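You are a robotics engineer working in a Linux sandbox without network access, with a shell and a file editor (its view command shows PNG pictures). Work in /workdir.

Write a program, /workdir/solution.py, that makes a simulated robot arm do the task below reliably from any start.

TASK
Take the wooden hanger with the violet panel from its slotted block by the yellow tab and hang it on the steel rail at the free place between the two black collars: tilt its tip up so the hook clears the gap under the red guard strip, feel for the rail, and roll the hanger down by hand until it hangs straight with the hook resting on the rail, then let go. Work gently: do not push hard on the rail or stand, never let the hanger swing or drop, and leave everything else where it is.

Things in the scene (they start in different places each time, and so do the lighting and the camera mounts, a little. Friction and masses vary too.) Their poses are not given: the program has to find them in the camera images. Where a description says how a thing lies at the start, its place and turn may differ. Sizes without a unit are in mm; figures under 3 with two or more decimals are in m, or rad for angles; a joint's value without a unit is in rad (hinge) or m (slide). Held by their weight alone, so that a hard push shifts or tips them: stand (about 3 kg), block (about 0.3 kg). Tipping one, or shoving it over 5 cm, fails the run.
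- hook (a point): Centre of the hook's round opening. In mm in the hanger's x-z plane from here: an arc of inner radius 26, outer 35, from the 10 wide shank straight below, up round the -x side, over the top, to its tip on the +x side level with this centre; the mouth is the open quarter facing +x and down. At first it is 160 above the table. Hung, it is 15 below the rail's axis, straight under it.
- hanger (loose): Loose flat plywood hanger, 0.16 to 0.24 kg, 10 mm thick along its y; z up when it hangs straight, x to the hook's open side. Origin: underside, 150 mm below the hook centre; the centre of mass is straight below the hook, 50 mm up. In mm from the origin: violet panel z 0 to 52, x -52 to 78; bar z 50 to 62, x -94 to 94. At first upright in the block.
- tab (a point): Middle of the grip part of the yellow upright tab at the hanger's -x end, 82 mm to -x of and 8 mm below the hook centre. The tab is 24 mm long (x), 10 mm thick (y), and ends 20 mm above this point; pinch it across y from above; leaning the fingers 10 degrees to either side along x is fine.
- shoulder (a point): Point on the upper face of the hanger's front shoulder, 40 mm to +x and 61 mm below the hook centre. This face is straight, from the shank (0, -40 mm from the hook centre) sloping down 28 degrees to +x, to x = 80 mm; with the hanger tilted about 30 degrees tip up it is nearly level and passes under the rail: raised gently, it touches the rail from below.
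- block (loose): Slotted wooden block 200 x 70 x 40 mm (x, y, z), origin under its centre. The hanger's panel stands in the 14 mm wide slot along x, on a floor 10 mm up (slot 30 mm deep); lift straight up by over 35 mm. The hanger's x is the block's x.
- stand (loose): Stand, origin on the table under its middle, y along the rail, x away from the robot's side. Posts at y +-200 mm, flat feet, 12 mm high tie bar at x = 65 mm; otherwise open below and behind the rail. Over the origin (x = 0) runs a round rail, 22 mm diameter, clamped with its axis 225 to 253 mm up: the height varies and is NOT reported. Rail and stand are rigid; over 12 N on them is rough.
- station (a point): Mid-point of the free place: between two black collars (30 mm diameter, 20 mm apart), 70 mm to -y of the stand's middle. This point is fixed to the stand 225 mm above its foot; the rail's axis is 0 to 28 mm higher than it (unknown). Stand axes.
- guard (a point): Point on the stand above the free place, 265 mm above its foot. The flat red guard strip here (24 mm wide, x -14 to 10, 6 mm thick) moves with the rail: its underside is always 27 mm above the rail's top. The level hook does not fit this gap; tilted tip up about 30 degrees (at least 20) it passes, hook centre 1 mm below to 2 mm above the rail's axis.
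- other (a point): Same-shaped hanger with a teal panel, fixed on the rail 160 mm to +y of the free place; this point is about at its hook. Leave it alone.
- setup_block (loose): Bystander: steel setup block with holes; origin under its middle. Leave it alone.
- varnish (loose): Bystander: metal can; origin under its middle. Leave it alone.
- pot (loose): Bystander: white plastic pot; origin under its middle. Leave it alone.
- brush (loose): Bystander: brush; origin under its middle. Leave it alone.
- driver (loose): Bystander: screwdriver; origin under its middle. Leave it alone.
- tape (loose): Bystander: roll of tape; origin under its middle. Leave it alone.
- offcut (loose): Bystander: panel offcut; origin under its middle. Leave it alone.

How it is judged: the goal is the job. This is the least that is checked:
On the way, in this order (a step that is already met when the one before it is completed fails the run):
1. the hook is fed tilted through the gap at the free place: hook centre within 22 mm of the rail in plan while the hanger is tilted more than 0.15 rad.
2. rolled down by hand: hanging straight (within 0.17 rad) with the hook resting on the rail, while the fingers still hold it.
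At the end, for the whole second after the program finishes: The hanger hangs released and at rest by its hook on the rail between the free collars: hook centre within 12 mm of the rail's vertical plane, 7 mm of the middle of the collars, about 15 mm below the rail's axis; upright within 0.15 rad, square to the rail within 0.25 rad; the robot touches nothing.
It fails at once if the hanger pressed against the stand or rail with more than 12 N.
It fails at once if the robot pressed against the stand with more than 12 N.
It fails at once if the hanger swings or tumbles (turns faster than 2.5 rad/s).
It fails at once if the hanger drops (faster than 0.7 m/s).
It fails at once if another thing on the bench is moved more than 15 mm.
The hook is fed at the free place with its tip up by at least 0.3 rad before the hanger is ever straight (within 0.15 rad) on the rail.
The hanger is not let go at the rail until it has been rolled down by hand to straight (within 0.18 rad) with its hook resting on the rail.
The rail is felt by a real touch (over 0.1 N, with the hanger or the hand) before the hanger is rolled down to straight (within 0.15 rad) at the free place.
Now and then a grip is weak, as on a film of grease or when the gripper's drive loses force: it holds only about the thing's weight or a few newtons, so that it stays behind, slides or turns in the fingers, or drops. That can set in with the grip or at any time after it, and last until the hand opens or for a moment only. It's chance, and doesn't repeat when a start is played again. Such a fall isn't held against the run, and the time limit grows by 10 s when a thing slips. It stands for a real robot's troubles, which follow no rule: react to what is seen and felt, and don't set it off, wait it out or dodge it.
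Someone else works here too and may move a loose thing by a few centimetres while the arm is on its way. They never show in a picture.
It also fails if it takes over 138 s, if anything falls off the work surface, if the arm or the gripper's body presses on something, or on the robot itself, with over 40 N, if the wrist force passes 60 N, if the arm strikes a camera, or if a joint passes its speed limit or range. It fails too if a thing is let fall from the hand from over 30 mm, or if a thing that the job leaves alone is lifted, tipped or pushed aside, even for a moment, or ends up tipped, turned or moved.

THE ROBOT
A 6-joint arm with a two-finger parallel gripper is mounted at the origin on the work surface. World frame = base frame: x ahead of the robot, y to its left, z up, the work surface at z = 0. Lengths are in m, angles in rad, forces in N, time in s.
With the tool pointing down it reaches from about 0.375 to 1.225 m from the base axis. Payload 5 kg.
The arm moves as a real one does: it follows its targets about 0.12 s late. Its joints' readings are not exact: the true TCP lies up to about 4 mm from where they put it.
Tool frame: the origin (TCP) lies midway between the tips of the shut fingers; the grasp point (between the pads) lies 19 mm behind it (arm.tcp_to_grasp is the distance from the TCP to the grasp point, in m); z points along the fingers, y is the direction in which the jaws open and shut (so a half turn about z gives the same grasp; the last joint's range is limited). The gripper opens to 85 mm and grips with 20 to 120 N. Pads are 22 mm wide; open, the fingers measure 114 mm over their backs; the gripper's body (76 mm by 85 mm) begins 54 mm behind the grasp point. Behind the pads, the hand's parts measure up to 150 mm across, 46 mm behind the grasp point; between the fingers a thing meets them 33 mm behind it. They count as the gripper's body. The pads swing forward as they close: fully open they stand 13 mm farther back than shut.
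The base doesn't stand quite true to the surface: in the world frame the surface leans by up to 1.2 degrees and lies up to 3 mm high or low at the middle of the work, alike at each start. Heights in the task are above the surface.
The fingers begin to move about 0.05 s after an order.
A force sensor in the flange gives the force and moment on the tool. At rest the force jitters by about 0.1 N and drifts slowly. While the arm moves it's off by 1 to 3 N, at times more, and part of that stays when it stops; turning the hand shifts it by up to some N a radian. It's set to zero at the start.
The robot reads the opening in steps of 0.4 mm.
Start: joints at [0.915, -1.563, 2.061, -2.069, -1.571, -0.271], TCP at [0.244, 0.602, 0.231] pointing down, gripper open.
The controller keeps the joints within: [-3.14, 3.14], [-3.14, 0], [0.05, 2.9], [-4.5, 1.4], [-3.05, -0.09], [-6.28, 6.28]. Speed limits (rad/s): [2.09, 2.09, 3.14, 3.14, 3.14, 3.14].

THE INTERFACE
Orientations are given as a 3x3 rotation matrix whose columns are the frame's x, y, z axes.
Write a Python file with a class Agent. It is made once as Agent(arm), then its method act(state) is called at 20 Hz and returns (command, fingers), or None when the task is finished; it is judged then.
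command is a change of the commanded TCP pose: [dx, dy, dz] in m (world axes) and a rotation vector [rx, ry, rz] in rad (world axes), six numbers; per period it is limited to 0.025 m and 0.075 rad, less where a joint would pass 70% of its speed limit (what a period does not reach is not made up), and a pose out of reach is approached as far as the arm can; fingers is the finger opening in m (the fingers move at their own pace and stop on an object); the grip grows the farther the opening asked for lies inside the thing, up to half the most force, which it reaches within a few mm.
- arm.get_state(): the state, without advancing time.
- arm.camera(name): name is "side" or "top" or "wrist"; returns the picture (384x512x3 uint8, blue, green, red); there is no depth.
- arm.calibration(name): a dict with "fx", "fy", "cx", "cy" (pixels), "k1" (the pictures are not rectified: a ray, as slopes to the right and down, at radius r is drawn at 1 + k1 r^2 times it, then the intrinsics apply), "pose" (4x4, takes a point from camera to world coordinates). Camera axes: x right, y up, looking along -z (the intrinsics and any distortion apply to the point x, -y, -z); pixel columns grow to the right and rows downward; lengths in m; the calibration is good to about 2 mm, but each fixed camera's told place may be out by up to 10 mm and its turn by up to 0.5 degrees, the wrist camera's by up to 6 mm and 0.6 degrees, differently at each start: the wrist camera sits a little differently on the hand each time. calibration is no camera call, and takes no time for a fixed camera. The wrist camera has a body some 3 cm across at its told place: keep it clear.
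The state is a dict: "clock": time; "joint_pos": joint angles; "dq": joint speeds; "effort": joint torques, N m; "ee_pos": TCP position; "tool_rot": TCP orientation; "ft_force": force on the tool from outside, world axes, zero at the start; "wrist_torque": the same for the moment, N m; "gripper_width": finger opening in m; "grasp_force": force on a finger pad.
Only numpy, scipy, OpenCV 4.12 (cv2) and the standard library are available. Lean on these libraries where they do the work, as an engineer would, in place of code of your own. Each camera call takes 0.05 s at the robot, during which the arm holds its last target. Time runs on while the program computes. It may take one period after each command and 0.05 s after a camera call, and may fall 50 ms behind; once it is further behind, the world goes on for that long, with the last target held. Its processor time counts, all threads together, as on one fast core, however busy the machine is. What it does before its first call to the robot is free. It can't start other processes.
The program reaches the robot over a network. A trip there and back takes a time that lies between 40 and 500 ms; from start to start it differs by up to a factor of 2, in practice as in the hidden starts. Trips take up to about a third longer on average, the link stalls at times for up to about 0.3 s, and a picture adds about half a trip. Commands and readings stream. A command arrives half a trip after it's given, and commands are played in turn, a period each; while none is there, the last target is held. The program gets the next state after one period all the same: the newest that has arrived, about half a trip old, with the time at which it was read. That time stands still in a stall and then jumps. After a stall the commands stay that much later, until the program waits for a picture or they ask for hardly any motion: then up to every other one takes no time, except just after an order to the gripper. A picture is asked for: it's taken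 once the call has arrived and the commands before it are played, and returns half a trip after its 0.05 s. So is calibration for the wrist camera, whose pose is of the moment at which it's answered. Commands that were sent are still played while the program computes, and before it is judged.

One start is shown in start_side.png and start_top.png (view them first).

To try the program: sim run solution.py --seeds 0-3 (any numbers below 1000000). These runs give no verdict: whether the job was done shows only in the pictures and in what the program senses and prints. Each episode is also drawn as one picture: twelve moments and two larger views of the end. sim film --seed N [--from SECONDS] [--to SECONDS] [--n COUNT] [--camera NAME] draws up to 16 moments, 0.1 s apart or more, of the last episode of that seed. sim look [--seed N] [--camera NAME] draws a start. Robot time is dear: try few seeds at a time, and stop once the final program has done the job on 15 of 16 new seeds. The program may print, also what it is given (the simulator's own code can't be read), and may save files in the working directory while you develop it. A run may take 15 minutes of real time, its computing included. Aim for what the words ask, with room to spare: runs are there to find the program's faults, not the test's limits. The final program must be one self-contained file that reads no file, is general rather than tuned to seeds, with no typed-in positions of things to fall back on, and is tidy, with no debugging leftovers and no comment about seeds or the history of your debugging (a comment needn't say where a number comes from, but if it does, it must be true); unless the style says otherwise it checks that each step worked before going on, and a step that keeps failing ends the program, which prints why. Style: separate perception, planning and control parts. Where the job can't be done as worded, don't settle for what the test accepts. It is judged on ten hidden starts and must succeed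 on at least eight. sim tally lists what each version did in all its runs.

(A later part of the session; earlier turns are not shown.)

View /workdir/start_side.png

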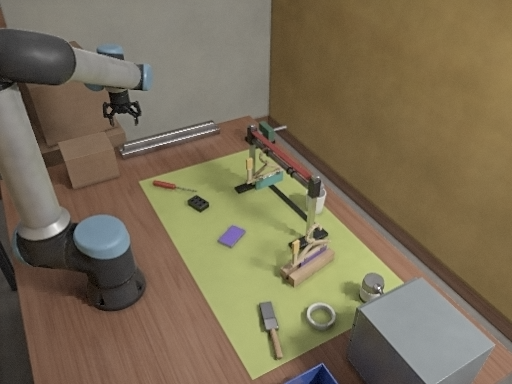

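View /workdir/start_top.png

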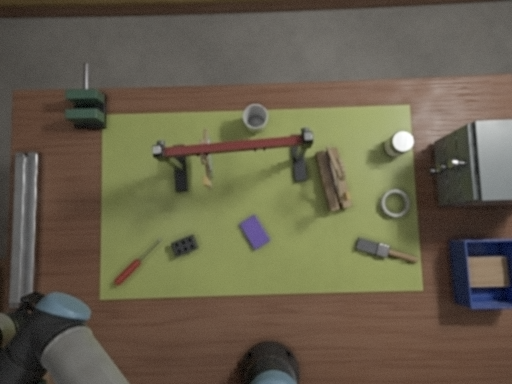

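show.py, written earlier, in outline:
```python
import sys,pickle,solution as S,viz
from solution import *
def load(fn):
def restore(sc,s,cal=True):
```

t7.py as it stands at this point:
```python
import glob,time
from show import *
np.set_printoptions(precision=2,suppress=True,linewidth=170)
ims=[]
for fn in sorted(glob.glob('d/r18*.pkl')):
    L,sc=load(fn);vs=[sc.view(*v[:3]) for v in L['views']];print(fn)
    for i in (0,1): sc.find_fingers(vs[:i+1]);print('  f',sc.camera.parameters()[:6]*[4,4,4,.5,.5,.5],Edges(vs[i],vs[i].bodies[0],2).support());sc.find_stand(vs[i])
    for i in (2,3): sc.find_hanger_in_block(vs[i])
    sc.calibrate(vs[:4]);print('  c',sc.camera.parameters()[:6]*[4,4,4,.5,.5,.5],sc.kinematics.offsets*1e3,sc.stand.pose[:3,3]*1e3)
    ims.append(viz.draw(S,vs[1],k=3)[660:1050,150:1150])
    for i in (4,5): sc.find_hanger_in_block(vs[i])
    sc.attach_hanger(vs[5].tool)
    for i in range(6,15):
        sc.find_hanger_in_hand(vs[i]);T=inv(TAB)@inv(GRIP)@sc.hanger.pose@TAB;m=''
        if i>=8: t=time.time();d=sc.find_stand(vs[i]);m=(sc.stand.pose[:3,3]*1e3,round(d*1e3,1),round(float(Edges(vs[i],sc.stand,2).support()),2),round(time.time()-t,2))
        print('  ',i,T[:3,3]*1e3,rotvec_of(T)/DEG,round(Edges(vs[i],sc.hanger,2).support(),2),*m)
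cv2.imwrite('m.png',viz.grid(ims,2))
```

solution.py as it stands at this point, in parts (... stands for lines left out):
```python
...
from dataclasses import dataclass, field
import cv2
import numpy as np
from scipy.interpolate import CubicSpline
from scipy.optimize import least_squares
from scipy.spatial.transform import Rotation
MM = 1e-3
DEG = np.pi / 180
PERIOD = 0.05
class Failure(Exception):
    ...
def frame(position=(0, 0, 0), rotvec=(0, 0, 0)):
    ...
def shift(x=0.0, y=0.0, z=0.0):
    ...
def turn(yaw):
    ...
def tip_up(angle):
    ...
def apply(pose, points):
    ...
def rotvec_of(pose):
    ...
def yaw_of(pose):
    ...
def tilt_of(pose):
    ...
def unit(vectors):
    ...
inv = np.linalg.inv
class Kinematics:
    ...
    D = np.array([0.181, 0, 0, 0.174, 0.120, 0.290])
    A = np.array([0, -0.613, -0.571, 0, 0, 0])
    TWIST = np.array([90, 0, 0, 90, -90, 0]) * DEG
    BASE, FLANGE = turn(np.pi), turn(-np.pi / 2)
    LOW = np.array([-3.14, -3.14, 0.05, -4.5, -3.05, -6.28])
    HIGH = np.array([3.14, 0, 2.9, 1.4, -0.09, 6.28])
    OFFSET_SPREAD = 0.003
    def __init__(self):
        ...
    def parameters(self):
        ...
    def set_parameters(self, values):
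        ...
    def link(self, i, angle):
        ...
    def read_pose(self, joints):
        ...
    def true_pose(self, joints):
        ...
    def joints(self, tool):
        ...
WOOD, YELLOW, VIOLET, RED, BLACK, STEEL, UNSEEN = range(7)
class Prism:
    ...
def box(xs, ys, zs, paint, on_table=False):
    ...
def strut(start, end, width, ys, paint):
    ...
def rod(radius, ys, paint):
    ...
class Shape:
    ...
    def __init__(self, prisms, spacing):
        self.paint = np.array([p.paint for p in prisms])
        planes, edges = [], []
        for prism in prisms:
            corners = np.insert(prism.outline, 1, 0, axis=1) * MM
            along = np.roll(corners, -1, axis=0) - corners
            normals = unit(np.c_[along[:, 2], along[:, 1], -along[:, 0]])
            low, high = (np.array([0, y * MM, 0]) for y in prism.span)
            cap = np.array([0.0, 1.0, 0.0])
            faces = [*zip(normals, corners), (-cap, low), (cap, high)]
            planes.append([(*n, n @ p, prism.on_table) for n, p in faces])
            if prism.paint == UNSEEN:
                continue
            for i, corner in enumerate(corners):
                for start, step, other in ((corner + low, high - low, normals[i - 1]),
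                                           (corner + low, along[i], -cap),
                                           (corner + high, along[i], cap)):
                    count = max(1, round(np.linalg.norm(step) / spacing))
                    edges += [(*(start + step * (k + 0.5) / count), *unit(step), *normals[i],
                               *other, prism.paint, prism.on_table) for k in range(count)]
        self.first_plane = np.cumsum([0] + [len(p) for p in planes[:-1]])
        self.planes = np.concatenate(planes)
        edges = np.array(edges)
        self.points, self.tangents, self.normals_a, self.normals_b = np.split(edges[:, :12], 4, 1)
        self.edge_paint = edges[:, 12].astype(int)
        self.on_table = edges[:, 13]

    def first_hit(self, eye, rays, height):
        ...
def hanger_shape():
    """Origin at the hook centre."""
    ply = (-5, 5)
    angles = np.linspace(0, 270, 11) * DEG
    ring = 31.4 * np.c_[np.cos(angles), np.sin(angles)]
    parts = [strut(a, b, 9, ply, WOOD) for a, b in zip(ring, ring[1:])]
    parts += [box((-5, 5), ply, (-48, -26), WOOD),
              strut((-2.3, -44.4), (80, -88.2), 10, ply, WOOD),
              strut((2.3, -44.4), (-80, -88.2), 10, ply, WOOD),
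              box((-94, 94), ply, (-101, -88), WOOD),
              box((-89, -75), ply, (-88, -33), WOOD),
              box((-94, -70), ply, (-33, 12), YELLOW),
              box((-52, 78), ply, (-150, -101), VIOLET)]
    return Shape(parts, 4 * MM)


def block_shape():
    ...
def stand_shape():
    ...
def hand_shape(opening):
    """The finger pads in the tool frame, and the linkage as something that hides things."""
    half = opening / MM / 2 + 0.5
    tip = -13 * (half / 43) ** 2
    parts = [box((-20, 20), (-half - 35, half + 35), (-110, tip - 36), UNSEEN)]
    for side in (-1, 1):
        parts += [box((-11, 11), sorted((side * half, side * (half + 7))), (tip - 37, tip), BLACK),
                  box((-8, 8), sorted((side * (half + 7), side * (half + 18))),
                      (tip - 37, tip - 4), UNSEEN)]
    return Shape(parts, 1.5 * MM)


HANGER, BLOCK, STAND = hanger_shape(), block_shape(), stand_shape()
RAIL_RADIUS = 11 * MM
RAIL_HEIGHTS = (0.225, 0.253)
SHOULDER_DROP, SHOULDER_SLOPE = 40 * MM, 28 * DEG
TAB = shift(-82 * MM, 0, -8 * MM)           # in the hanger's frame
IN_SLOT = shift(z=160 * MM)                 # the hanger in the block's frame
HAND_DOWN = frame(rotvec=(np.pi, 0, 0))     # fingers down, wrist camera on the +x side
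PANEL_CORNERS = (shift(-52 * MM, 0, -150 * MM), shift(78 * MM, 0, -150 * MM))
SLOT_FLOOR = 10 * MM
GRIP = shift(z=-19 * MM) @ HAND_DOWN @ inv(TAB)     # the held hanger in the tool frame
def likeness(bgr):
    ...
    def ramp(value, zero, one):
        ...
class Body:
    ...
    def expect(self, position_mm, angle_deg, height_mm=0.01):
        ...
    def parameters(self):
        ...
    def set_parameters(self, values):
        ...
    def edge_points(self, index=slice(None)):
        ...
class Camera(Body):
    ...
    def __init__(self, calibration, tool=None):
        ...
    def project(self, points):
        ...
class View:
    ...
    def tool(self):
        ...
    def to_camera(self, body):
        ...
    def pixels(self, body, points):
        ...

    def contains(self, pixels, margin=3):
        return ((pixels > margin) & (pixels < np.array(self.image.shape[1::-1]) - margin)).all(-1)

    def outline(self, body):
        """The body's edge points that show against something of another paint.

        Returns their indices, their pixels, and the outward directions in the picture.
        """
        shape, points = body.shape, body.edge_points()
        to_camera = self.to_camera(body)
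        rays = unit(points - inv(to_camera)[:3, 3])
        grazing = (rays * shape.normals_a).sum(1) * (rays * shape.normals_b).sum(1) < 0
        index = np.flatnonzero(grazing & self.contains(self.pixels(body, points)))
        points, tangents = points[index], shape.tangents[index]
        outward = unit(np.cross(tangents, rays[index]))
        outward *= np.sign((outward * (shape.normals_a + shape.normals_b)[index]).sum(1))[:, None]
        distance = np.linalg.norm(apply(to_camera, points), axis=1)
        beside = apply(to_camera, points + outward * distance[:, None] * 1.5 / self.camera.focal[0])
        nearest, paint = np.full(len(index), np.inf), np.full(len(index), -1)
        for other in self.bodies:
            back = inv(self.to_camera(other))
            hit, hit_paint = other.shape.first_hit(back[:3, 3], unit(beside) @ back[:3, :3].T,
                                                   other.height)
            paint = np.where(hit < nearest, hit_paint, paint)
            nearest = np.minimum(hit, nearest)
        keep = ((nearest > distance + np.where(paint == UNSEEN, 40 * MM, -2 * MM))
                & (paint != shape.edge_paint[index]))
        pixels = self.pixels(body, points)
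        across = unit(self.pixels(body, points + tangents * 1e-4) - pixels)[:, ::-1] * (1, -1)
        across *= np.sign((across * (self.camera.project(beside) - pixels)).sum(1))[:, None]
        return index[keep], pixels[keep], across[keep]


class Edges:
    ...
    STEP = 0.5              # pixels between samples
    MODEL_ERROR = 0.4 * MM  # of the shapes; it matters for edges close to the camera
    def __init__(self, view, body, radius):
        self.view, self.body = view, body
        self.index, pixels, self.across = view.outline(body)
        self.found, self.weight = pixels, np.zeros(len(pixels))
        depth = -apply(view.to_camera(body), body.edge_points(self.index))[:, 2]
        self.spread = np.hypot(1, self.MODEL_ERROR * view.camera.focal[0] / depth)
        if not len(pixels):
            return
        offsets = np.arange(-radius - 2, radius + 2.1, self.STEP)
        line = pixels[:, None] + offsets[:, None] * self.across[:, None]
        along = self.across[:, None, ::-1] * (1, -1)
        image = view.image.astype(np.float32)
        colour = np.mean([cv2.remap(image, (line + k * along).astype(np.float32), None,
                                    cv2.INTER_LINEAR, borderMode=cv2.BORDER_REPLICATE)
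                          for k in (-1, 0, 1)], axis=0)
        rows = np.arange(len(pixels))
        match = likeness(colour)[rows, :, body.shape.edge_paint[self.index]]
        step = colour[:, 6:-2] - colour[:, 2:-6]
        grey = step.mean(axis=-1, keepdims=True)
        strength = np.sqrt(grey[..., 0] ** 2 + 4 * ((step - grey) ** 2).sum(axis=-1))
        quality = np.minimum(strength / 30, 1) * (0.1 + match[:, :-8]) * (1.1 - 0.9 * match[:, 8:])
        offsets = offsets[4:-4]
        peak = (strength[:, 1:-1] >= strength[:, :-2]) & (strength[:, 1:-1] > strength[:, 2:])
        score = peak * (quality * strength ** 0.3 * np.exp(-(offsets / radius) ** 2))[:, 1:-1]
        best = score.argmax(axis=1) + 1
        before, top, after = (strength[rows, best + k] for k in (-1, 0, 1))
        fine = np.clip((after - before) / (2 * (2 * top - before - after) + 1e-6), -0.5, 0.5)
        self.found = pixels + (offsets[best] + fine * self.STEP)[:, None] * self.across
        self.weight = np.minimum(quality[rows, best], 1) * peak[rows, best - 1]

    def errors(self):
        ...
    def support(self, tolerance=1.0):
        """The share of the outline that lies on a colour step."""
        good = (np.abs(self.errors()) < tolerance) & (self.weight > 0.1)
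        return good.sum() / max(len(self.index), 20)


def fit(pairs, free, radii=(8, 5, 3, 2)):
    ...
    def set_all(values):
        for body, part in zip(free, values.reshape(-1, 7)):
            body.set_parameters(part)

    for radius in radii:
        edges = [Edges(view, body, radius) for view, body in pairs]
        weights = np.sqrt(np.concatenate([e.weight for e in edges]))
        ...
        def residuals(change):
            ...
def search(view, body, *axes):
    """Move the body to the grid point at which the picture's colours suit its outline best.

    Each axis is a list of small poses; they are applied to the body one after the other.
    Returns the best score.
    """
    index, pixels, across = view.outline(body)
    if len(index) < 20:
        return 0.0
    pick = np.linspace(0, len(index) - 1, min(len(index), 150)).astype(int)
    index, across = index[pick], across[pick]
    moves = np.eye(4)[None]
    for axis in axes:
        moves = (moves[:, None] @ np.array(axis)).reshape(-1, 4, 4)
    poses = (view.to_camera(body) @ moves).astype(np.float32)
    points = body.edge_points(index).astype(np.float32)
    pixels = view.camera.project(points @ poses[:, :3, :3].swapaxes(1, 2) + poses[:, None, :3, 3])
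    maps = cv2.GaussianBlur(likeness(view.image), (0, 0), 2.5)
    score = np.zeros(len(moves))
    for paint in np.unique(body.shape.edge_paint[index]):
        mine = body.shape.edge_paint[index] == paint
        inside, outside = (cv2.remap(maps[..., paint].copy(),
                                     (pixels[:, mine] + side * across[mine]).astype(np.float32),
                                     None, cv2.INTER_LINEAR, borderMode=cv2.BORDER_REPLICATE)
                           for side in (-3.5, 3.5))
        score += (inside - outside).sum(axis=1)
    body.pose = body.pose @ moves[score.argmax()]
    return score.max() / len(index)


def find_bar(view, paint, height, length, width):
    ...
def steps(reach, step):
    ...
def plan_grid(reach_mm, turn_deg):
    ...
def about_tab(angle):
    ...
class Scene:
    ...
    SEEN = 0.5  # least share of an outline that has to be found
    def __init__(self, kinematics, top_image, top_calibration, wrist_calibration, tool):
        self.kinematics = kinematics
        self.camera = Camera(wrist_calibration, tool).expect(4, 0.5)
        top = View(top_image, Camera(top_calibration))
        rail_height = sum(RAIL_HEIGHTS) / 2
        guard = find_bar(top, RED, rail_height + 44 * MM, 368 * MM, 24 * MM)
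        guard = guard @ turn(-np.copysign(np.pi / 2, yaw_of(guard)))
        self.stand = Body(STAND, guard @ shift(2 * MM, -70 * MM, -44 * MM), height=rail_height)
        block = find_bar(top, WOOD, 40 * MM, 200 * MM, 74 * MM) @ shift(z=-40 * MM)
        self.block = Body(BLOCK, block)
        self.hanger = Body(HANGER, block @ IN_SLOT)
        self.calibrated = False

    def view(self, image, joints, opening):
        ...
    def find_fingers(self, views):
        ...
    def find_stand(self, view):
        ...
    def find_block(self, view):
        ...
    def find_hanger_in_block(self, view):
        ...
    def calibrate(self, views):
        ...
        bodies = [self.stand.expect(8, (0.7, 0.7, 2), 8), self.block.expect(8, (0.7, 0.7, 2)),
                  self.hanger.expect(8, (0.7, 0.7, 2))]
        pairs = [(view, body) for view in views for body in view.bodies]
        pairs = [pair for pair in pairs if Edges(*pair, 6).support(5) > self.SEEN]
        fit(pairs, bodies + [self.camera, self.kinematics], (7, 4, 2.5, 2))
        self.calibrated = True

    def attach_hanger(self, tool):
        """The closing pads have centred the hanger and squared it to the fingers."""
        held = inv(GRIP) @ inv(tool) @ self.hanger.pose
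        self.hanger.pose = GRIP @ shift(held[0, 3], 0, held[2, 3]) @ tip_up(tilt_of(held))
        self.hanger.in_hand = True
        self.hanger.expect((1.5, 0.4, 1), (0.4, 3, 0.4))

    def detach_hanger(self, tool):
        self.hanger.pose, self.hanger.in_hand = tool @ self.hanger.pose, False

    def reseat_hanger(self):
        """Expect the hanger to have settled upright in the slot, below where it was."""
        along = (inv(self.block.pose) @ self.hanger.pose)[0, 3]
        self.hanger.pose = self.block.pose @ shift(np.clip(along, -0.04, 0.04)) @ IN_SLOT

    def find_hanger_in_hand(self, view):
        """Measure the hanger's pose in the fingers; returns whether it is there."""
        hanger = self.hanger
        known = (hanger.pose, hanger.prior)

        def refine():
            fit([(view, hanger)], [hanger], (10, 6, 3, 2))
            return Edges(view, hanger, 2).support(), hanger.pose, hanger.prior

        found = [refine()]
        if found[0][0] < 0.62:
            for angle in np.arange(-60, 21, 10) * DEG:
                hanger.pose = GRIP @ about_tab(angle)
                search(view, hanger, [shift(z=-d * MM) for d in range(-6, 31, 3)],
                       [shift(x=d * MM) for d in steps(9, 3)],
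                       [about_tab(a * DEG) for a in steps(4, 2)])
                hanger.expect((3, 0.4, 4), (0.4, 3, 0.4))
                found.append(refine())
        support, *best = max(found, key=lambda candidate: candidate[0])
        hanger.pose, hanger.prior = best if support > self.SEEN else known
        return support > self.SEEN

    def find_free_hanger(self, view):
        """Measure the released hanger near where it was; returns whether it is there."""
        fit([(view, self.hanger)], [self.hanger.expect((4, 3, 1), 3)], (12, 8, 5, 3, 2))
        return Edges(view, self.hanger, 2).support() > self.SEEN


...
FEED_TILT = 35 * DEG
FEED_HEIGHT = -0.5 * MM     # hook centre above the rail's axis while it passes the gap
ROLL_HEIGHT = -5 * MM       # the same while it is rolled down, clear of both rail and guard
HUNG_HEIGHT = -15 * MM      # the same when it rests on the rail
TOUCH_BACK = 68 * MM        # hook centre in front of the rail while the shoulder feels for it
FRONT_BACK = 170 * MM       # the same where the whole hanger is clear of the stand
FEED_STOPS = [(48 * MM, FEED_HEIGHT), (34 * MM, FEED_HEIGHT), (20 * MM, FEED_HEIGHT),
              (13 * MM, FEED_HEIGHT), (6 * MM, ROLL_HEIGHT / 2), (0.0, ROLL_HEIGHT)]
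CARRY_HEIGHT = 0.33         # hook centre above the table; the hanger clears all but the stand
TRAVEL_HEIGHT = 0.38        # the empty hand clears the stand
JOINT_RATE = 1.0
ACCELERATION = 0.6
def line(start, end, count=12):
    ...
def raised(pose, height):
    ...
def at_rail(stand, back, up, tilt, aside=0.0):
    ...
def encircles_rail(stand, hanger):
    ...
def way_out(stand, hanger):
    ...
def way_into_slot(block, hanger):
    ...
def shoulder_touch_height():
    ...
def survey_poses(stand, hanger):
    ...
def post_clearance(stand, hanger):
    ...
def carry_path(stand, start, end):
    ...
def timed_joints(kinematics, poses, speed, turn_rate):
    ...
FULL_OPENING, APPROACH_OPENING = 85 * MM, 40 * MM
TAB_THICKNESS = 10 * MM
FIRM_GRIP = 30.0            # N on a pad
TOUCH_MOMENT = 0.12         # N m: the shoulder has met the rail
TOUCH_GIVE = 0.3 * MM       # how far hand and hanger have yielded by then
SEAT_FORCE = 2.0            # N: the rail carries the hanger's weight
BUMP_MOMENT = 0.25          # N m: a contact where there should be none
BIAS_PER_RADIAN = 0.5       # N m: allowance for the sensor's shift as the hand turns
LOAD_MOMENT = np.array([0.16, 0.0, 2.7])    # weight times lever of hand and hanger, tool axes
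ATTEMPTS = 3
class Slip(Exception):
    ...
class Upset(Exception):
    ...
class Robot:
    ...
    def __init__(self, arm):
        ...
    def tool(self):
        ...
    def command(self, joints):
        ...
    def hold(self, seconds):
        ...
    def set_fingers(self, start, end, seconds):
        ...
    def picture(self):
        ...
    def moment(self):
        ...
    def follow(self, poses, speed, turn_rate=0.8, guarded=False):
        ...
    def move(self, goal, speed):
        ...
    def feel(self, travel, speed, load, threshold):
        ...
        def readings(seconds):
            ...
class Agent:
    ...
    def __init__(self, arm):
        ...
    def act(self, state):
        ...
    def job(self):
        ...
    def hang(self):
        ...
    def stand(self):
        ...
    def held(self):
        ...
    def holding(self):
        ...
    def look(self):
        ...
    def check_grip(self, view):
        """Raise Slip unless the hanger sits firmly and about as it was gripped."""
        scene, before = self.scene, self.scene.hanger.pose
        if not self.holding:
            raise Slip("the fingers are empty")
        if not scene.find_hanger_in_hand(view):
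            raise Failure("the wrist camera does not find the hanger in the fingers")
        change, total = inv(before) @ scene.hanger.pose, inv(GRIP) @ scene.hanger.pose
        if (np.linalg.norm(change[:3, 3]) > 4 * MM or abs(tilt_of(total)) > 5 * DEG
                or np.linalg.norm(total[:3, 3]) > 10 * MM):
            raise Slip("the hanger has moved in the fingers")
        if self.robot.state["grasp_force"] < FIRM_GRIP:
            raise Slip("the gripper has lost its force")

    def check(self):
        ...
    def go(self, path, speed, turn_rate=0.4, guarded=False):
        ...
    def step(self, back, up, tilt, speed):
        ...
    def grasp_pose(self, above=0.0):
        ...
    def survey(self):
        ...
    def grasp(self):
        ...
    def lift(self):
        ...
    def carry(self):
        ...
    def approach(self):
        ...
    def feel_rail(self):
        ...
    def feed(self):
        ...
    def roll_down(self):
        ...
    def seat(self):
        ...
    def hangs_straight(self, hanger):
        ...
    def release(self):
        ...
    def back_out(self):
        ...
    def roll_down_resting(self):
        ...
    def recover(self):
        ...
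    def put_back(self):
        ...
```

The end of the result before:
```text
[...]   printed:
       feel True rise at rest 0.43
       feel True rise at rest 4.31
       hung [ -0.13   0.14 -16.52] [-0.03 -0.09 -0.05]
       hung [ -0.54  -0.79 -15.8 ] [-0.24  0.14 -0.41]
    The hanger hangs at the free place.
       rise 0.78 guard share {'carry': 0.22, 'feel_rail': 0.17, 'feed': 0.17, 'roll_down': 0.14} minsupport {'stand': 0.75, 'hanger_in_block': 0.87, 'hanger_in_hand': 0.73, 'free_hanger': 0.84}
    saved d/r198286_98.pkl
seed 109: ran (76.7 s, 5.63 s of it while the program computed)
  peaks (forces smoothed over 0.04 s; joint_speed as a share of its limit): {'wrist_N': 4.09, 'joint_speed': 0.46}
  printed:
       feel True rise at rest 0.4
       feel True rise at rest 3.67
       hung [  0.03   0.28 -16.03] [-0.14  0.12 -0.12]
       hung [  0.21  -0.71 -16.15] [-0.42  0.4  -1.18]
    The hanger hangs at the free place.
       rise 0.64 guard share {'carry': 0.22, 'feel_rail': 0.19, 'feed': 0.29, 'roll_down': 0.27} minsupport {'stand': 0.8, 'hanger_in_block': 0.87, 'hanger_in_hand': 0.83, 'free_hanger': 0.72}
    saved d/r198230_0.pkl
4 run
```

```bash
cd /workdir; awk '/^seed 103: ran \(65/,/saved/' all.txt | cut -c1-150; python3 show.py d/r197289_88.pkl 20 66 9,10,11,12
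```

View /workdir/m.png

View /workdir/m2.png

```text
seed 103: ran (65.6 s, 3.62 s of it while the program computed)
  peaks (forces smoothed over 0.04 s; joint_speed as a share of its limit): {'wrist_N': 2.65, 'joint_speed': 0.31}; upsets: ['stand was moved 18 mm at
  printed:
      0.0 == survey
      5.2 fingers 0.0s cam [-3.22  4.69  1.84  0.17  0.23  0.1 ] off [0. 0. 0. 0. 0. 0.] -> None
      5.2 stand 0.2s [713.84  54.37 251.44] [0.33 0.56 6.98] h=245.8 s=0.94 -> 23.0
      7.7 fingers 0.0s cam [-3.12  4.67  1.81  0.17  0.27  0.12] off [0. 0. 0. 0. 0. 0.] -> None
      7.7 stand 0.2s [713.91  53.46 251.58] [-0.29  0.83  6.84] h=247.8 s=0.97 -> 0.9
     10.9 hanger_in_block 0.2s [ 472.28 -148.5   163.37] [ 0.37  0.59 25.14] s=0.93,0.96 -> 24.5
     14.3 hanger_in_block 0.2s [ 470.54 -149.03  164.97] [ 0.37  0.58 25.11] s=0.97,0.91 -> 2.4
     14.3 rate 0.7s cam [-3.01  4.62  2.04  0.11  0.19 -0.47] off [0.06 1.08 2.65 2.98 0.67 4.16] stand [710.17  53.83 249.84] [0.4  1.02 6.2 ] h=248.
     14.3 == grasp
     16.5 hanger_in_block 0.2s [ 470.6  -147.98  162.73] [ 0.5   1.06 24.33] s=0.93,0.86 -> 0.5
     18.5 hanger_in_block 0.2s [ 470.42 -148.09  162.71] [ 0.57  1.07 24.34] s=0.98,0.82 -> 0.2
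     20.4 hanger_in_hand 0.0s [ 0.77 -0.11 -0.59] [-0.23 -0.07 -0.22] s=0.85 -> True
     20.4 == lift
     22.4 hanger_in_hand 0.0s [ 0.02 -0.29  2.2 ] [-0.4   1.8  -0.09] s=0.76 -> True
     23.7 == carry
     26.3 hanger_in_hand 0.0s [ 0.84 -0.88  0.93] [ 0.08  2.49 -0.42] s=0.92 -> True
     30.0 hanger_in_hand 0.0s [ 1.96 -0.82  2.81] [-0.    3.49 -0.33] s=0.85 -> True
     30.0 stand 0.1s [711.07  53.42 249.82] [0.4  1.02 6.21] h=248.6 s=0.98 -> 1.0
     32.8 hanger_in_hand 0.0s [ 2.32 -0.72  3.5 ] [-0.2   3.43 -0.13] s=0.69 -> True
     32.8 stand 0.2s [710.44  35.14 249.72] [0.4  1.02 6.21] h=248.6 s=0.93 -> 18.3
    Backing out: the stand has been moved
     32.8 == back_out
     35.4 hanger_in_hand 0.0s [ 2.31 -0.8   3.37] [-0.14  3.39 -0.11] s=0.70 -> True
     35.4 stand 0.2s [710.55  35.1  249.72] [0.4  1.02 6.24] h=248.6 s=1.00 -> 0.1
     35.4 == feel_rail
     37.6 hanger_in_hand 0.0s [ 2.34 -0.66  3.65] [-0.23  3.45 -0.12] s=0.67 -> True
     37.6 stand 0.2s [710.48  35.29 249.72] [0.39 1.02 6.21] h=248.6 s=0.82 -> 0.2
       feel False rise at rest 0.01
     48.3 hanger_in_hand 0.0s [ 2.32 -0.75  3.38] [-0.17  3.39 -0.12] s=0.69 -> True
     48.3 stand 0.1s [710.53  35.11 249.72] [0.39 1.02 6.22] h=248.6 s=0.95 -> 0.2
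    Backing out: the shoulder did not find the rail
     48.3 == back_out
     50.3 hanger_in_hand 0.0s [ 2.36 -0.78  3.51] [-0.16  3.44 -0.11] s=0.70 -> True
     50.3 stand 0.2s [710.57  35.09 249.72] [0.39 1.02 6.23] h=248.6 s=0.99 -> 0.0
     50.3 == feel_rail
     52.6 hanger_in_hand 0.0s [ 2.31 -0.76  3.37] [-0.16  3.4  -0.12] s=0.69 -> True
     52.6 stand 0.2s [710.51  35.22 249.72] [0.39 1.03 6.23] h=248.6 s=0.82 -> 0.1
       feel False rise at rest -0.01
     63.1 hanger_in_hand 0.0s [ 2.34 -0.71  3.53] [-0.19  3.45 -0.13] s=0.67 -> True
     63.1 stand 0.2s [710.53  35.21 249.72] [0.39 1.03 6.23] h=248.6 s=0.94 -> 0.0
    Backing out: the shoulder did not find the rail
     63.1 == back_out
    Giving up: the hook cannot be fed onto the rail
       rise 0.0 guard share {'carry': 0.29, 'back_out': 0.35, 'feel_rail': 0.34} minsupport {'stand': 0.82, 'hanger_in_block': 0.82, 'hanger_in_hand':
    saved d/r197289_88.pkl
```

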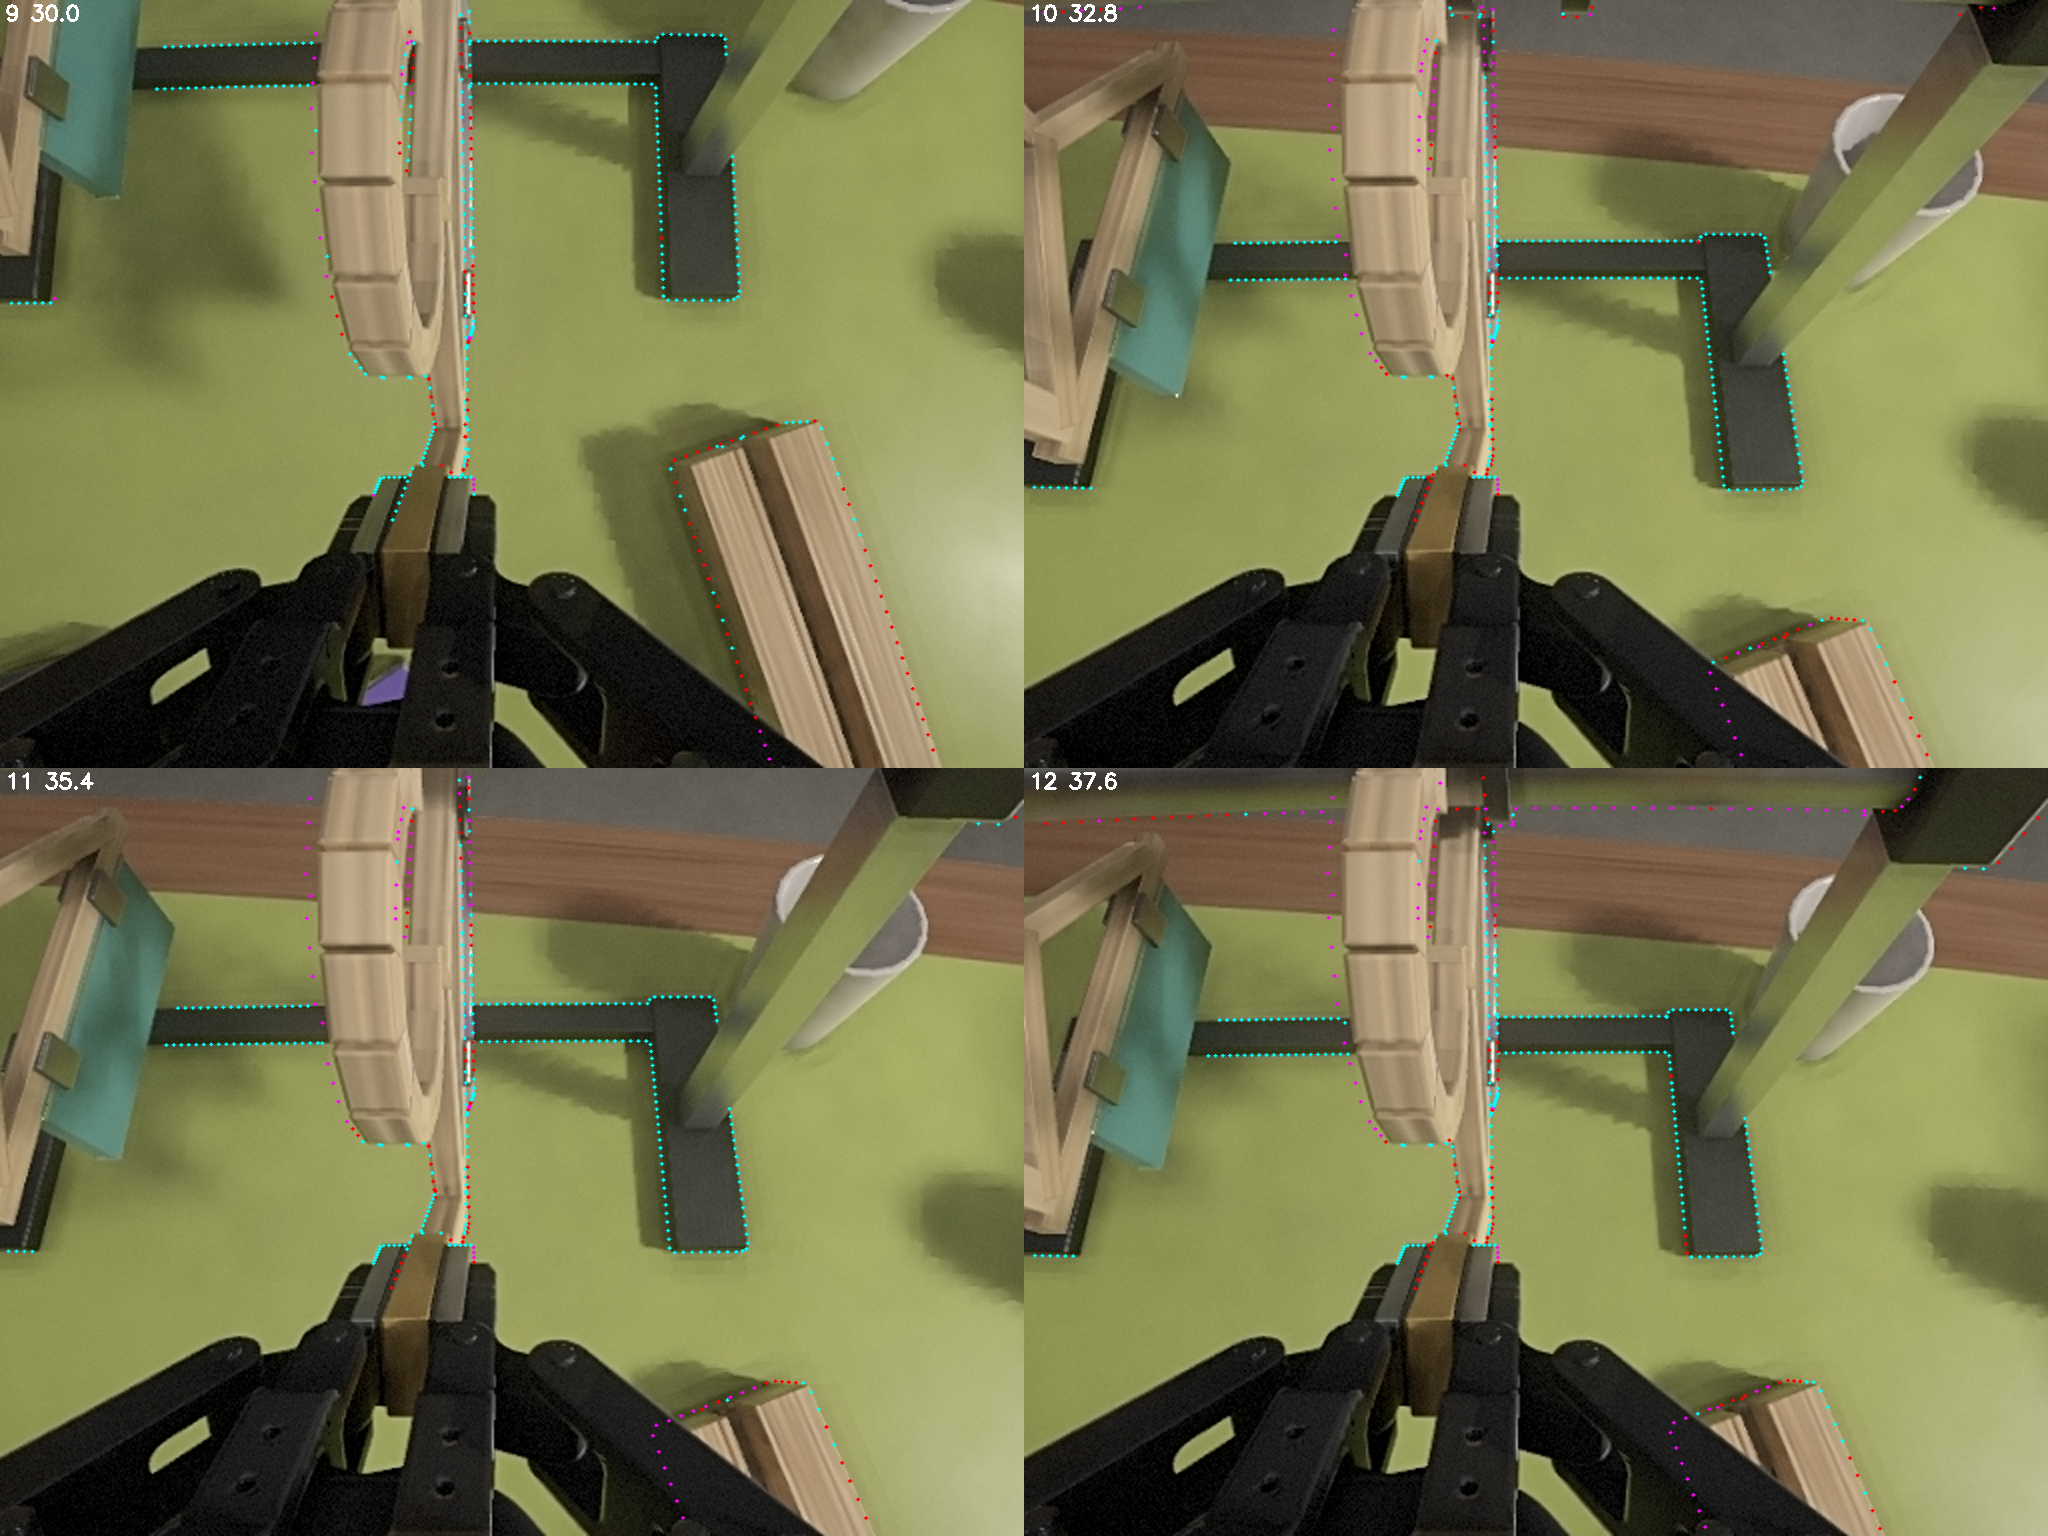

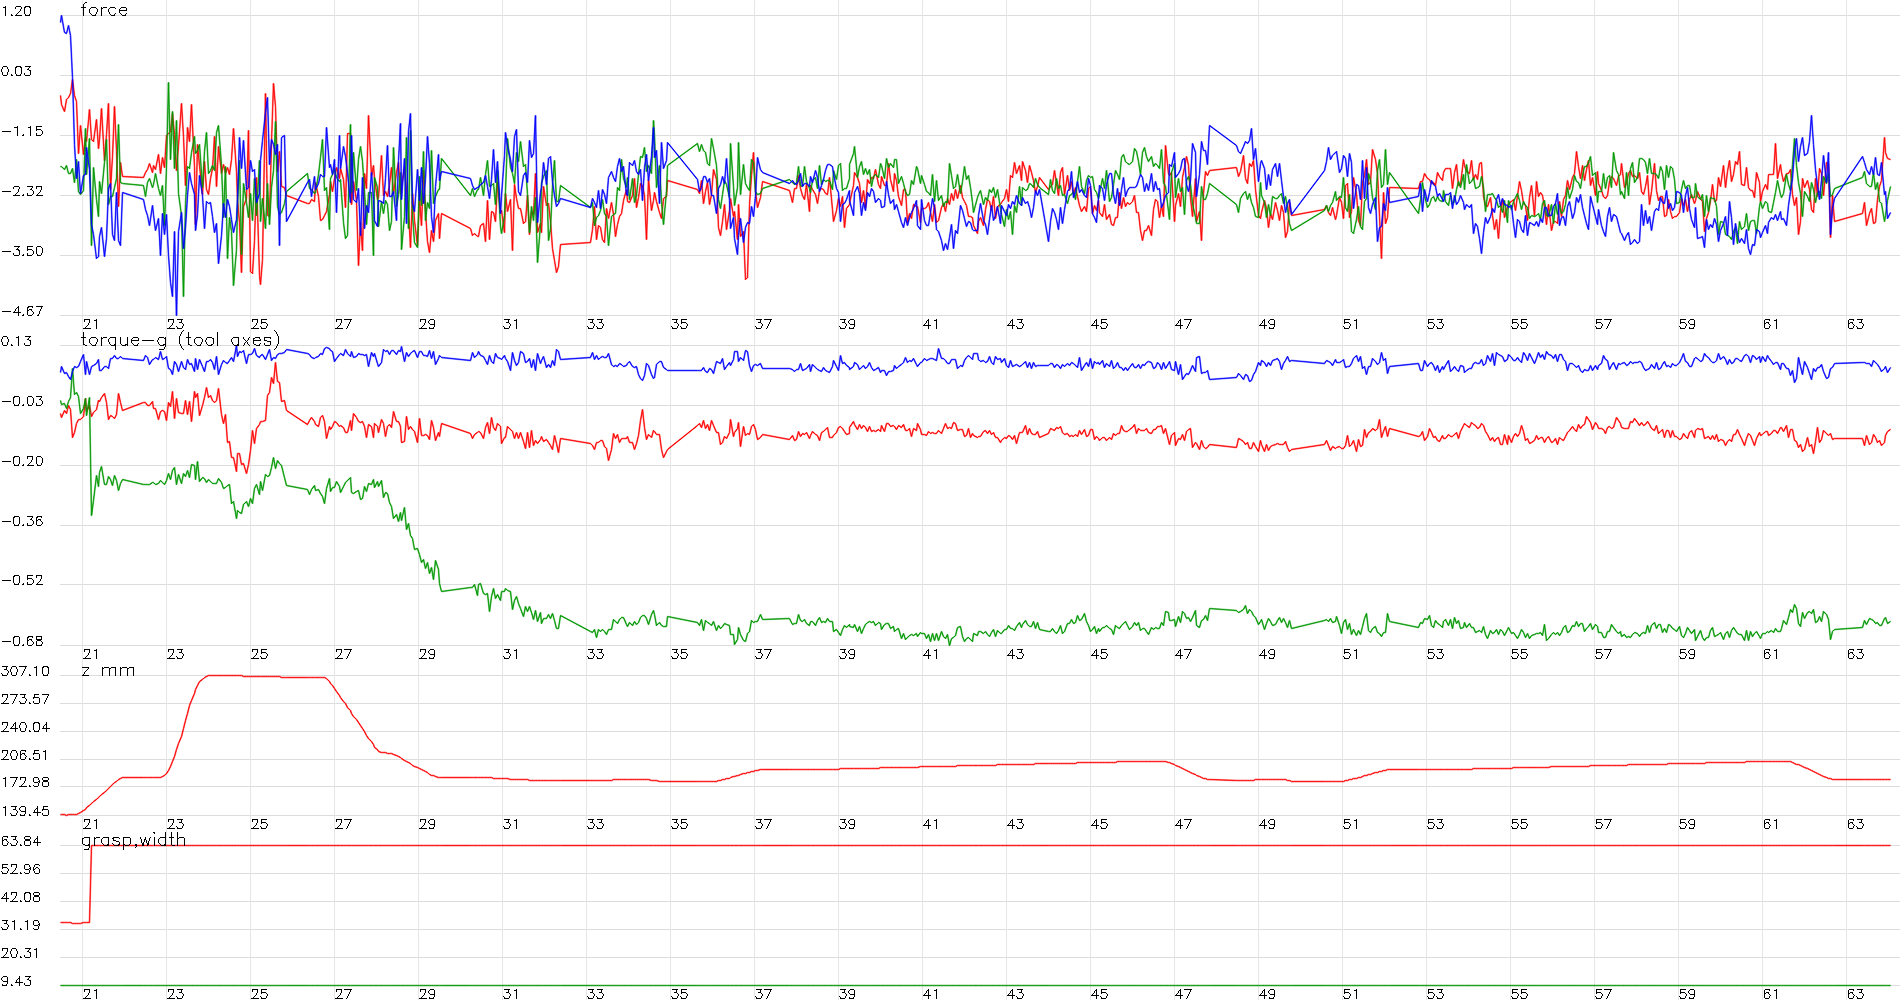

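```bash
cd /workdir; python3 - <<'E'
s=open('solution.py').read()
def rep(a,b):
    global s
    assert s.count(a)==1,(s.count(a),a); s=s.replace(a,b)
def cut(a,b,new):
    global s
    i=s.index(a);j=s.index(b,i) if b else len(s); s=s[:i]+new+s[j:]
rep("*unit(step), *normals[i],\n                               *other,","*step / count, *normals[i],\n                               *other,")
rep("self.points, self.tangents, self","self.points, self.strides, self")
rep("        Returns their indices, their pixels, and the outward directions in the picture.\n","        Returns their indices and pixels, the outward directions in the picture, and the length\n        of outline, in pixels, that each stands for.\n")
rep("points, tangents = points[index], shape.tangents[index]\n        outward = unit(np.cross(tangents,","points, strides = points[index], shape.strides[index]\n        outward = unit(np.cross(strides,")
rep("        across = unit(self.pixels(body, points + tangents * 1e-4) - pixels)[:, ::-1] * (1, -1)\n","        along = self.pixels(body, points + strides) - pixels\n        across = unit(along)[:, ::-1] * (1, -1)\n")
rep("pixels[keep], across[keep]\n","pixels[keep], across[keep], np.linalg.norm(along[keep], axis=1)\n")
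rep("self.index, pixels, self.across = view.outline(body)\n","self.index, pixels, self.across, length = view.outline(body)\n        self.share = np.minimum(length / 3, 2)\n")
rep("index, pixels, across = view.outline(body)","index, _, across, length = view.outline(body)")
rep("    pick = np.linspace(0, len(index) - 1, min(len(index), 150)).astype(int)\n","    marks = np.cumsum(np.minimum(length, 6))\n    pick = np.searchsorted(marks, np.linspace(0, marks[-1], 150, endpoint=False))\n")
rep("return good.sum() / max(len(self.index), 20)","return self.share[good].sum() / max(self.share.sum(), 20)")
rep("[e.weight for e in edges]","[e.weight * e.share for e in edges]")
rep("    return Shape(parts, 4 * MM)","    return Shape(parts, 2.5 * MM)")
rep('''    parts = [box((-20, 20), (-half - 35, half + 35), (-110, tip - 36), UNSEEN)]
    for side in (-1, 1):
        parts += [''','''    parts = [box((-20, 20), (-half - 35, half + 35), (-110, tip - 58), UNSEEN)]
    for side in (-1, 1):
        parts += [box((-18, 18), sorted((side * (half + 3), side * (half + 35))),
                      (tip - 58, tip - 36), UNSEEN),
                  ''')
cut("    def attach_hanger","    def detach",'''    def attach_hanger(self, view):
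        """The closing pads have squared the hanger to the fingers: see exactly in which plane."""
        hanger = self.hanger
        held = inv(GRIP) @ inv(view.tool) @ hanger.pose
        hanger.pose = GRIP @ shift(held[0, 3], 0, held[2, 3]) @ tip_up(tilt_of(held))
        hanger.in_hand = True
        fit([(view, hanger)], [hanger.expect((1, 1, 0.15), (0.6, 0.3, 0.6))], (10, 6, 3, 2))
        self.gripped = hanger.pose

''')
rep("        self.calibrated = False\n","        self.gripped = None     # the hanger in the tool frame when the fingers closed\n        self.calibrated = False\n")
cut("        hanger = self.hanger\n        known","    def find_free",'''        hanger, known = self.hanger, self.hanger.pose

        def refine(start, *grid):
            hanger.pose = start
            if grid:
                search(view, hanger, *grid)
            hanger.expect((3, 0.03, 3), (0.03, 3, 0.03))
            fit([(view, hanger)], [hanger], (10, 6, 4, 2, 2))
            return Edges(view, hanger, 2).support(0.7), hanger.pose

        found = [refine(known)]
        if found[0][0] < 0.7 or abs(tilt_of(inv(known) @ hanger.pose)) > 1 * DEG:
            grid = ([shift(z=-d * MM) for d in range(-4, 31, 2)],
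                    [shift(x=d * MM) for d in steps(9, 3)],
                    [about_tab(a * DEG) for a in steps(4.5, 1.5)])
            found += [refine(self.gripped @ about_tab(a * DEG), *grid) for a in range(-81, 19, 9)]
        support, pose = max(found, key=lambda candidate: candidate[0])
        hanger.pose = pose if support > 0.4 else known
        return support > 0.4

''')
open('solution.py','w').write(s)
E
cat > t7.py <<'E'
import glob,time,sys
from show import *
np.set_printoptions(precision=1,suppress=True,linewidth=200)
for fn in sys.argv[1:]:
    L,sc=load(fn);vs=[sc.view(*v[:3]) for v in L['views']]
    for i in (0,1): sc.find_fingers(vs[:i+1]);sc.find_stand(vs[i])
    for i in (2,3): sc.find_hanger_in_block(vs[i])
    sc.calibrate(vs[:4])
    for i in (4,5): sc.find_hanger_in_block(vs[i])
    sc.attach_hanger(vs[6]);T=inv(TAB)@inv(GRIP)@sc.gripped@TAB;print(fn,T[:3,3]*1e3,rotvec_of(T)/DEG,'grasp',np.percentile([s['grasp_force'] for s in L['log'] if s['ph'] in('lift','carry')],[0,50]))
    R=[];t=time.time()
    for i in sorted({e[2] for e in L['ev'] if e[0]=='find_hanger_in_hand'}):
        sc.find_hanger_in_hand(vs[i]);T=inv(TAB)@inv(sc.gripped)@sc.hanger.pose@TAB
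        ss=0
        if i>=9: sc.find_stand(vs[i]);ss=Edges(vs[i],sc.stand,2).support()
        R.append([T[0,3]*1e3,T[2,3]*1e3,tilt_of(T)/DEG,(inv(sc.gripped)@sc.hanger.pose)[2,3]*1e3,10*Edges(vs[i],sc.hanger,2).support(.7),ss*10])
    for n,r in zip(('x','z','tilt','hookz','sup','stand'),np.array(R).T): print('   %5s'%n,r)
    print('   t',round(time.time()-t,1))
E
OMP_NUM_THREADS=1 python3 t7.py d/r197289_88.pkl d/r1982*.pkl d/r196492_98.pkl d/r193810_62.pkl d/r190719_89.pkl d/r191723_92.pkl
```

```text
d/r197289_88.pkl [-1.  -0.2 -0.6] [-0.1 -0.1 -0.3] grasp [33.4 63.8]
       x [ 0.3  0.2 -0.  -0.2 -0.5 -0.5 -0.5 -0.5 -0.5 -0.5 -0.5]
       z [ 0.6  0.1 -0.9 -0.4  3.3  3.2  3.3  3.3  3.3  3.3  3.3]
    tilt [-0.3 -4.9 -4.  -4.3 -7.3 -7.4 -7.3 -7.3 -7.3 -7.3 -7.4]
   hookz [ 0.1 -7.  -6.7 -6.6 -7.2 -7.3 -7.2 -7.3 -7.2 -7.2 -7.3]
     sup [7.1 6.8 7.9 7.6 7.1 6.9 6.6 6.9 6.8 6.7 6.8]
   stand [0.  0.  0.  9.9 9.1 9.9 7.6 9.5 9.9 7.7 9.4]
   t 8.8
d/r198230_0.pkl [-0.2 -0.3 -0.4] [-0.1 -0.1 -0.4] grasp [59. 59.]
       x [-0.2  0.2  0.7  0.5  0.4  0.7  0.4  0.6  0.6  0.4  0.5  0.5  0.5  0.6  0.7  1. ]
       z [-0.3  0.3  1.   0.9  0.9  1.1  1.   1.3  1.1  1.   0.8  0.9  0.8  1.4  1.6  2.3]
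    tilt [ 0.1 -0.2 -0.1 -0.3 -0.6 -0.3 -0.6 -0.5 -0.4 -0.6 -0.4 -0.4 -0.4 -0.4 -0.4 -0.4]
   hookz [-0.2 -0.   0.9  0.5  0.1  0.7  0.1  0.5  0.5  0.1  0.3  0.4  0.3  0.8  1.   1.7]
     sup [8.8 8.4 7.7 7.8 7.1 7.1 7.1 6.9 7.3 7.  7.2 7.5 7.9 8.  7.7 7.2]
   stand [ 0.   0.   0.   9.9  9.9  8.1  9.9  8.4  8.5  9.7  9.5  9.4  9.5  9.9  9.9 10. ]
   t 8.1
d/r198273_94.pkl [-1.1 -0.5 -0.2] [-0.1  0.2 -0.3] grasp [58.8 58.9]
       x [0.1 0.2 0.4 0.1 0.2 0.2 0.2 0.2 0.1 0.2 0.2 0.3 0.2 0.2 0.3 0.2]
       z [0.2 0.3 0.4 0.1 0.1 0.4 0.2 0.4 0.3 0.6 0.6 0.7 0.6 0.8 0.8 0.7]
    tilt [-0.2 -0.3 -0.  -0.4 -0.1 -0.2 -0.2 -0.3 -0.3 -0.4 -0.4 -0.4 -0.4 -0.5 -0.5 -0.3]
   hookz [-0.  -0.2  0.4 -0.4 -0.   0.   0.  -0.  -0.2 -0.   0.1  0.1 -0.1  0.   0.1  0.3]
     sup [8.  8.  7.9 7.9 7.5 7.9 7.7 7.6 7.5 7.6 7.1 7.2 7.7 7.3 7.3 7.7]
   stand [0.  0.  0.  9.7 9.6 6.6 9.6 7.4 7.3 7.7 8.2 9.1 9.  9.5 9.8 9.7]
   t 2.9
d/r198274_96.pkl [-1.4 -0.5 -0.3] [ 0.  -0.1 -0.1] grasp [59.4 59.4]
       x [0.6 0.7 0.5 0.6 0.6 0.6 0.6 0.6 0.6 0.7 0.7 0.7 0.7 0.5 0.6 0.7]
       z [1.4 0.7 1.2 0.8 1.1 1.1 1.1 1.  0.8 1.2 1.2 1.2 1.  0.9 1.1 1. ]
    tilt [-0.8 -0.4 -1.1 -0.7 -0.9 -0.9 -0.9 -0.9 -0.8 -0.8 -0.9 -0.9 -0.8 -0.9 -0.9 -0.7]
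   hookz [ 0.2  0.2 -0.4 -0.3 -0.2 -0.2 -0.2 -0.3 -0.2 -0.  -0.1 -0.1 -0.1 -0.4 -0.3  0. ]
     sup [7.5 8.  7.9 7.3 8.3 8.5 8.2 8.5 8.6 8.2 7.8 7.6 7.6 8.1 7.7 7.7]
   stand [0.  0.  0.  9.8 9.8 8.7 9.7 8.7 8.6 9.1 8.6 9.1 9.1 8.1 9.9 9.9]
   t 2.6
d/r198286_98.pkl [-1.  -0.6 -0.3] [ 0.   0.  -0.2] grasp [59.  59.1]
       x [0.  0.1 0.2 0.1 0.3 0.3 0.3 0.2 0.2 0.2 0.2 0.2 0.2 0.1 0.1 0.1]
       z [0.2 0.2 0.5 0.2 0.3 0.4 0.4 0.3 0.4 0.5 0.5 0.5 0.5 0.4 0.4 0.5]
    tilt [-0.1 -0.3 -0.1 -0.3 -0.  -0.1 -0.1 -0.2 -0.2 -0.2 -0.2 -0.2 -0.2 -0.3 -0.4 -0.2]
   hookz [ 0.  -0.2  0.3 -0.3  0.3  0.3  0.3  0.1  0.1  0.2  0.2  0.1  0.2 -0.1 -0.1  0.3]
     sup [8.8 8.8 8.5 8.4 7.9 8.2 8.  8.2 8.3 7.5 7.3 7.6 7.3 8.  8.1 8.5]
   stand [ 0.   0.   0.  10.   9.2  7.   8.7  7.2  7.4  8.4  8.7  9.   8.6  8.3  8.6  9.5]
   t 3.0
d/r196492_98.pkl [-1.5 -0.5 -0.1] [ 0.1  0.1 -0.1] grasp [58.9 58.9]
       x [0.  0.1 0.4 0.2 0.3 0.3 0.3 0.3 0.3 0.3 0.4 0.4 0.4 0.2 0.2 0.2]
       z [0.6 0.8 1.1 0.6 0.8 0.9 0.8 0.8 0.8 0.9 0.9 1.  1.  1.  1.  0.9]
    tilt [-0.4 -0.5 -0.2 -0.3 -0.3 -0.3 -0.3 -0.3 -0.3 -0.3 -0.3 -0.3 -0.3 -0.5 -0.5 -0.2]
   hookz [0.  0.1 0.8 0.1 0.4 0.5 0.4 0.4 0.4 0.5 0.5 0.6 0.6 0.3 0.3 0.7]
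     sup [8.1 8.5 8.5 8.5 8.3 8.1 8.1 8.4 8.4 7.9 7.3 8.  7.9 8.3 8.5 8.6]
   stand [0.  0.  0.  9.7 9.5 7.5 9.3 7.2 7.  8.3 8.6 9.2 9.1 8.3 7.9 8.7]
   t 2.8
d/r193810_62.pkl [-2.  -0.2 -0.3] [-0.1 -0.1 -0.4] grasp [59.3 59.4]
       x [-0.   0.8  1.1  1.   1.1  1.   1.1  1.1  1.   1.1  1.1  1.   1.   1.   1.1  1.1  1.   1.   1. ]
       z [-0.2  1.3  2.   1.6  1.9  1.9  1.9  1.9  1.8  2.   2.   1.9  1.9  1.9  2.   2.2  2.1  2.1  2.2]
    tilt [ 0.2 -0.5 -0.5 -0.6 -0.5 -0.6 -0.5 -0.7 -0.8 -0.6 -0.7 -0.7 -0.7 -0.7 -0.7 -0.8 -0.7 -0.8 -0.6]
   hookz [0.1 0.6 1.4 0.7 1.2 1.1 1.2 1.  0.6 1.2 1.  0.9 0.9 0.9 1.1 1.  1.1 1.  1.3]
     sup [8.2 7.8 8.2 7.6 7.2 7.3 7.  7.2 6.8 7.1 7.1 7.  7.1 7.1 7.1 7.1 7.3 7.3 7.3]
   stand [ 0.   0.   0.   9.6  9.8  6.9  9.7  7.2  8.1  9.8  7.3  7.1  6.   6.5  8.   8.3  9.7  9.9 10. ]
   t 6.7
d/r190719_89.pkl [-1.6 -0.6 -0.4] [ 0.  -0.  -0.3] grasp [58.7 58.8]
       x [-0.   0.2  0.3  0.2  0.3  0.4  0.3  0.4  0.3  0.4  0.3  0.3  0.3  0.3  0.3  0.3  0.3  0.4  0.4  0.2  0.2  0.2]
       z [0.  0.3 0.4 0.4 0.3 0.4 0.3 0.5 0.4 0.7 0.7 0.7 0.3 0.4 0.4 0.8 0.6 0.7 0.7 0.6 0.5 0.5]
    tilt [-0.  -0.   0.1 -0.3 -0.1 -0.1 -0.1 -0.2 -0.1 -0.4 -0.4 -0.4 -0.1 -0.2 -0.1 -0.5 -0.3 -0.3 -0.3 -0.3 -0.3 -0.1]
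   hookz [ 0.   0.3  0.5 -0.   0.2  0.3  0.2  0.2  0.2  0.2  0.1  0.1  0.2  0.2  0.2  0.1  0.2  0.2  0.2  0.1  0.   0.3]
     sup [7.9 8.4 7.9 7.9 8.  8.4 8.  8.4 8.6 7.  7.5 7.4 8.  8.3 8.3 7.2 7.5 7.3 7.5 7.9 7.9 8.1]
   stand [0.  0.  0.  9.9 9.1 6.5 9.1 7.1 8.6 8.6 8.9 8.5 9.5 8.8 8.7 8.9 9.1 8.8 8.8 6.9 7.8 9. ]
   t 5.0
d/r191723_92.pkl [-1.5 -0.5 -0.6] [-0.  -0.1 -0.2] grasp [58.9 59. ]
       x [-0.2  0.4  0.6  0.8  0.7  0.7  0.7  0.7  0.7  0.7  0.7  0.7  0.7  0.7  0.7  1.   0.9  0.8]
       z [-0.7  0.4  1.1  1.3  1.3  1.3  1.3  1.3  1.3  1.4  1.3  1.3  1.3  1.4  1.4  2.   2.   1.5]
    tilt [ 0.6 -0.1 -0.6 -0.7 -0.8 -0.8 -0.8 -0.8 -0.8 -0.8 -0.7 -0.7 -0.7 -0.8 -0.8 -0.6 -0.7 -0.3]
   hookz [0.1 0.3 0.3 0.3 0.2 0.2 0.2 0.2 0.2 0.3 0.3 0.4 0.4 0.3 0.2 1.1 1.  1. ]
     sup [8.  8.7 7.9 7.4 7.9 7.3 7.6 7.4 7.6 7.7 8.  7.7 7.3 7.2 6.8 6.  6.5 6.4]
   stand [0.  0.  0.  9.2 7.7 8.7 9.  9.3 7.8 7.1 7.8 8.2 7.8 8.7 8.3 9.7 9.7 9.9]
   t 6.4
```

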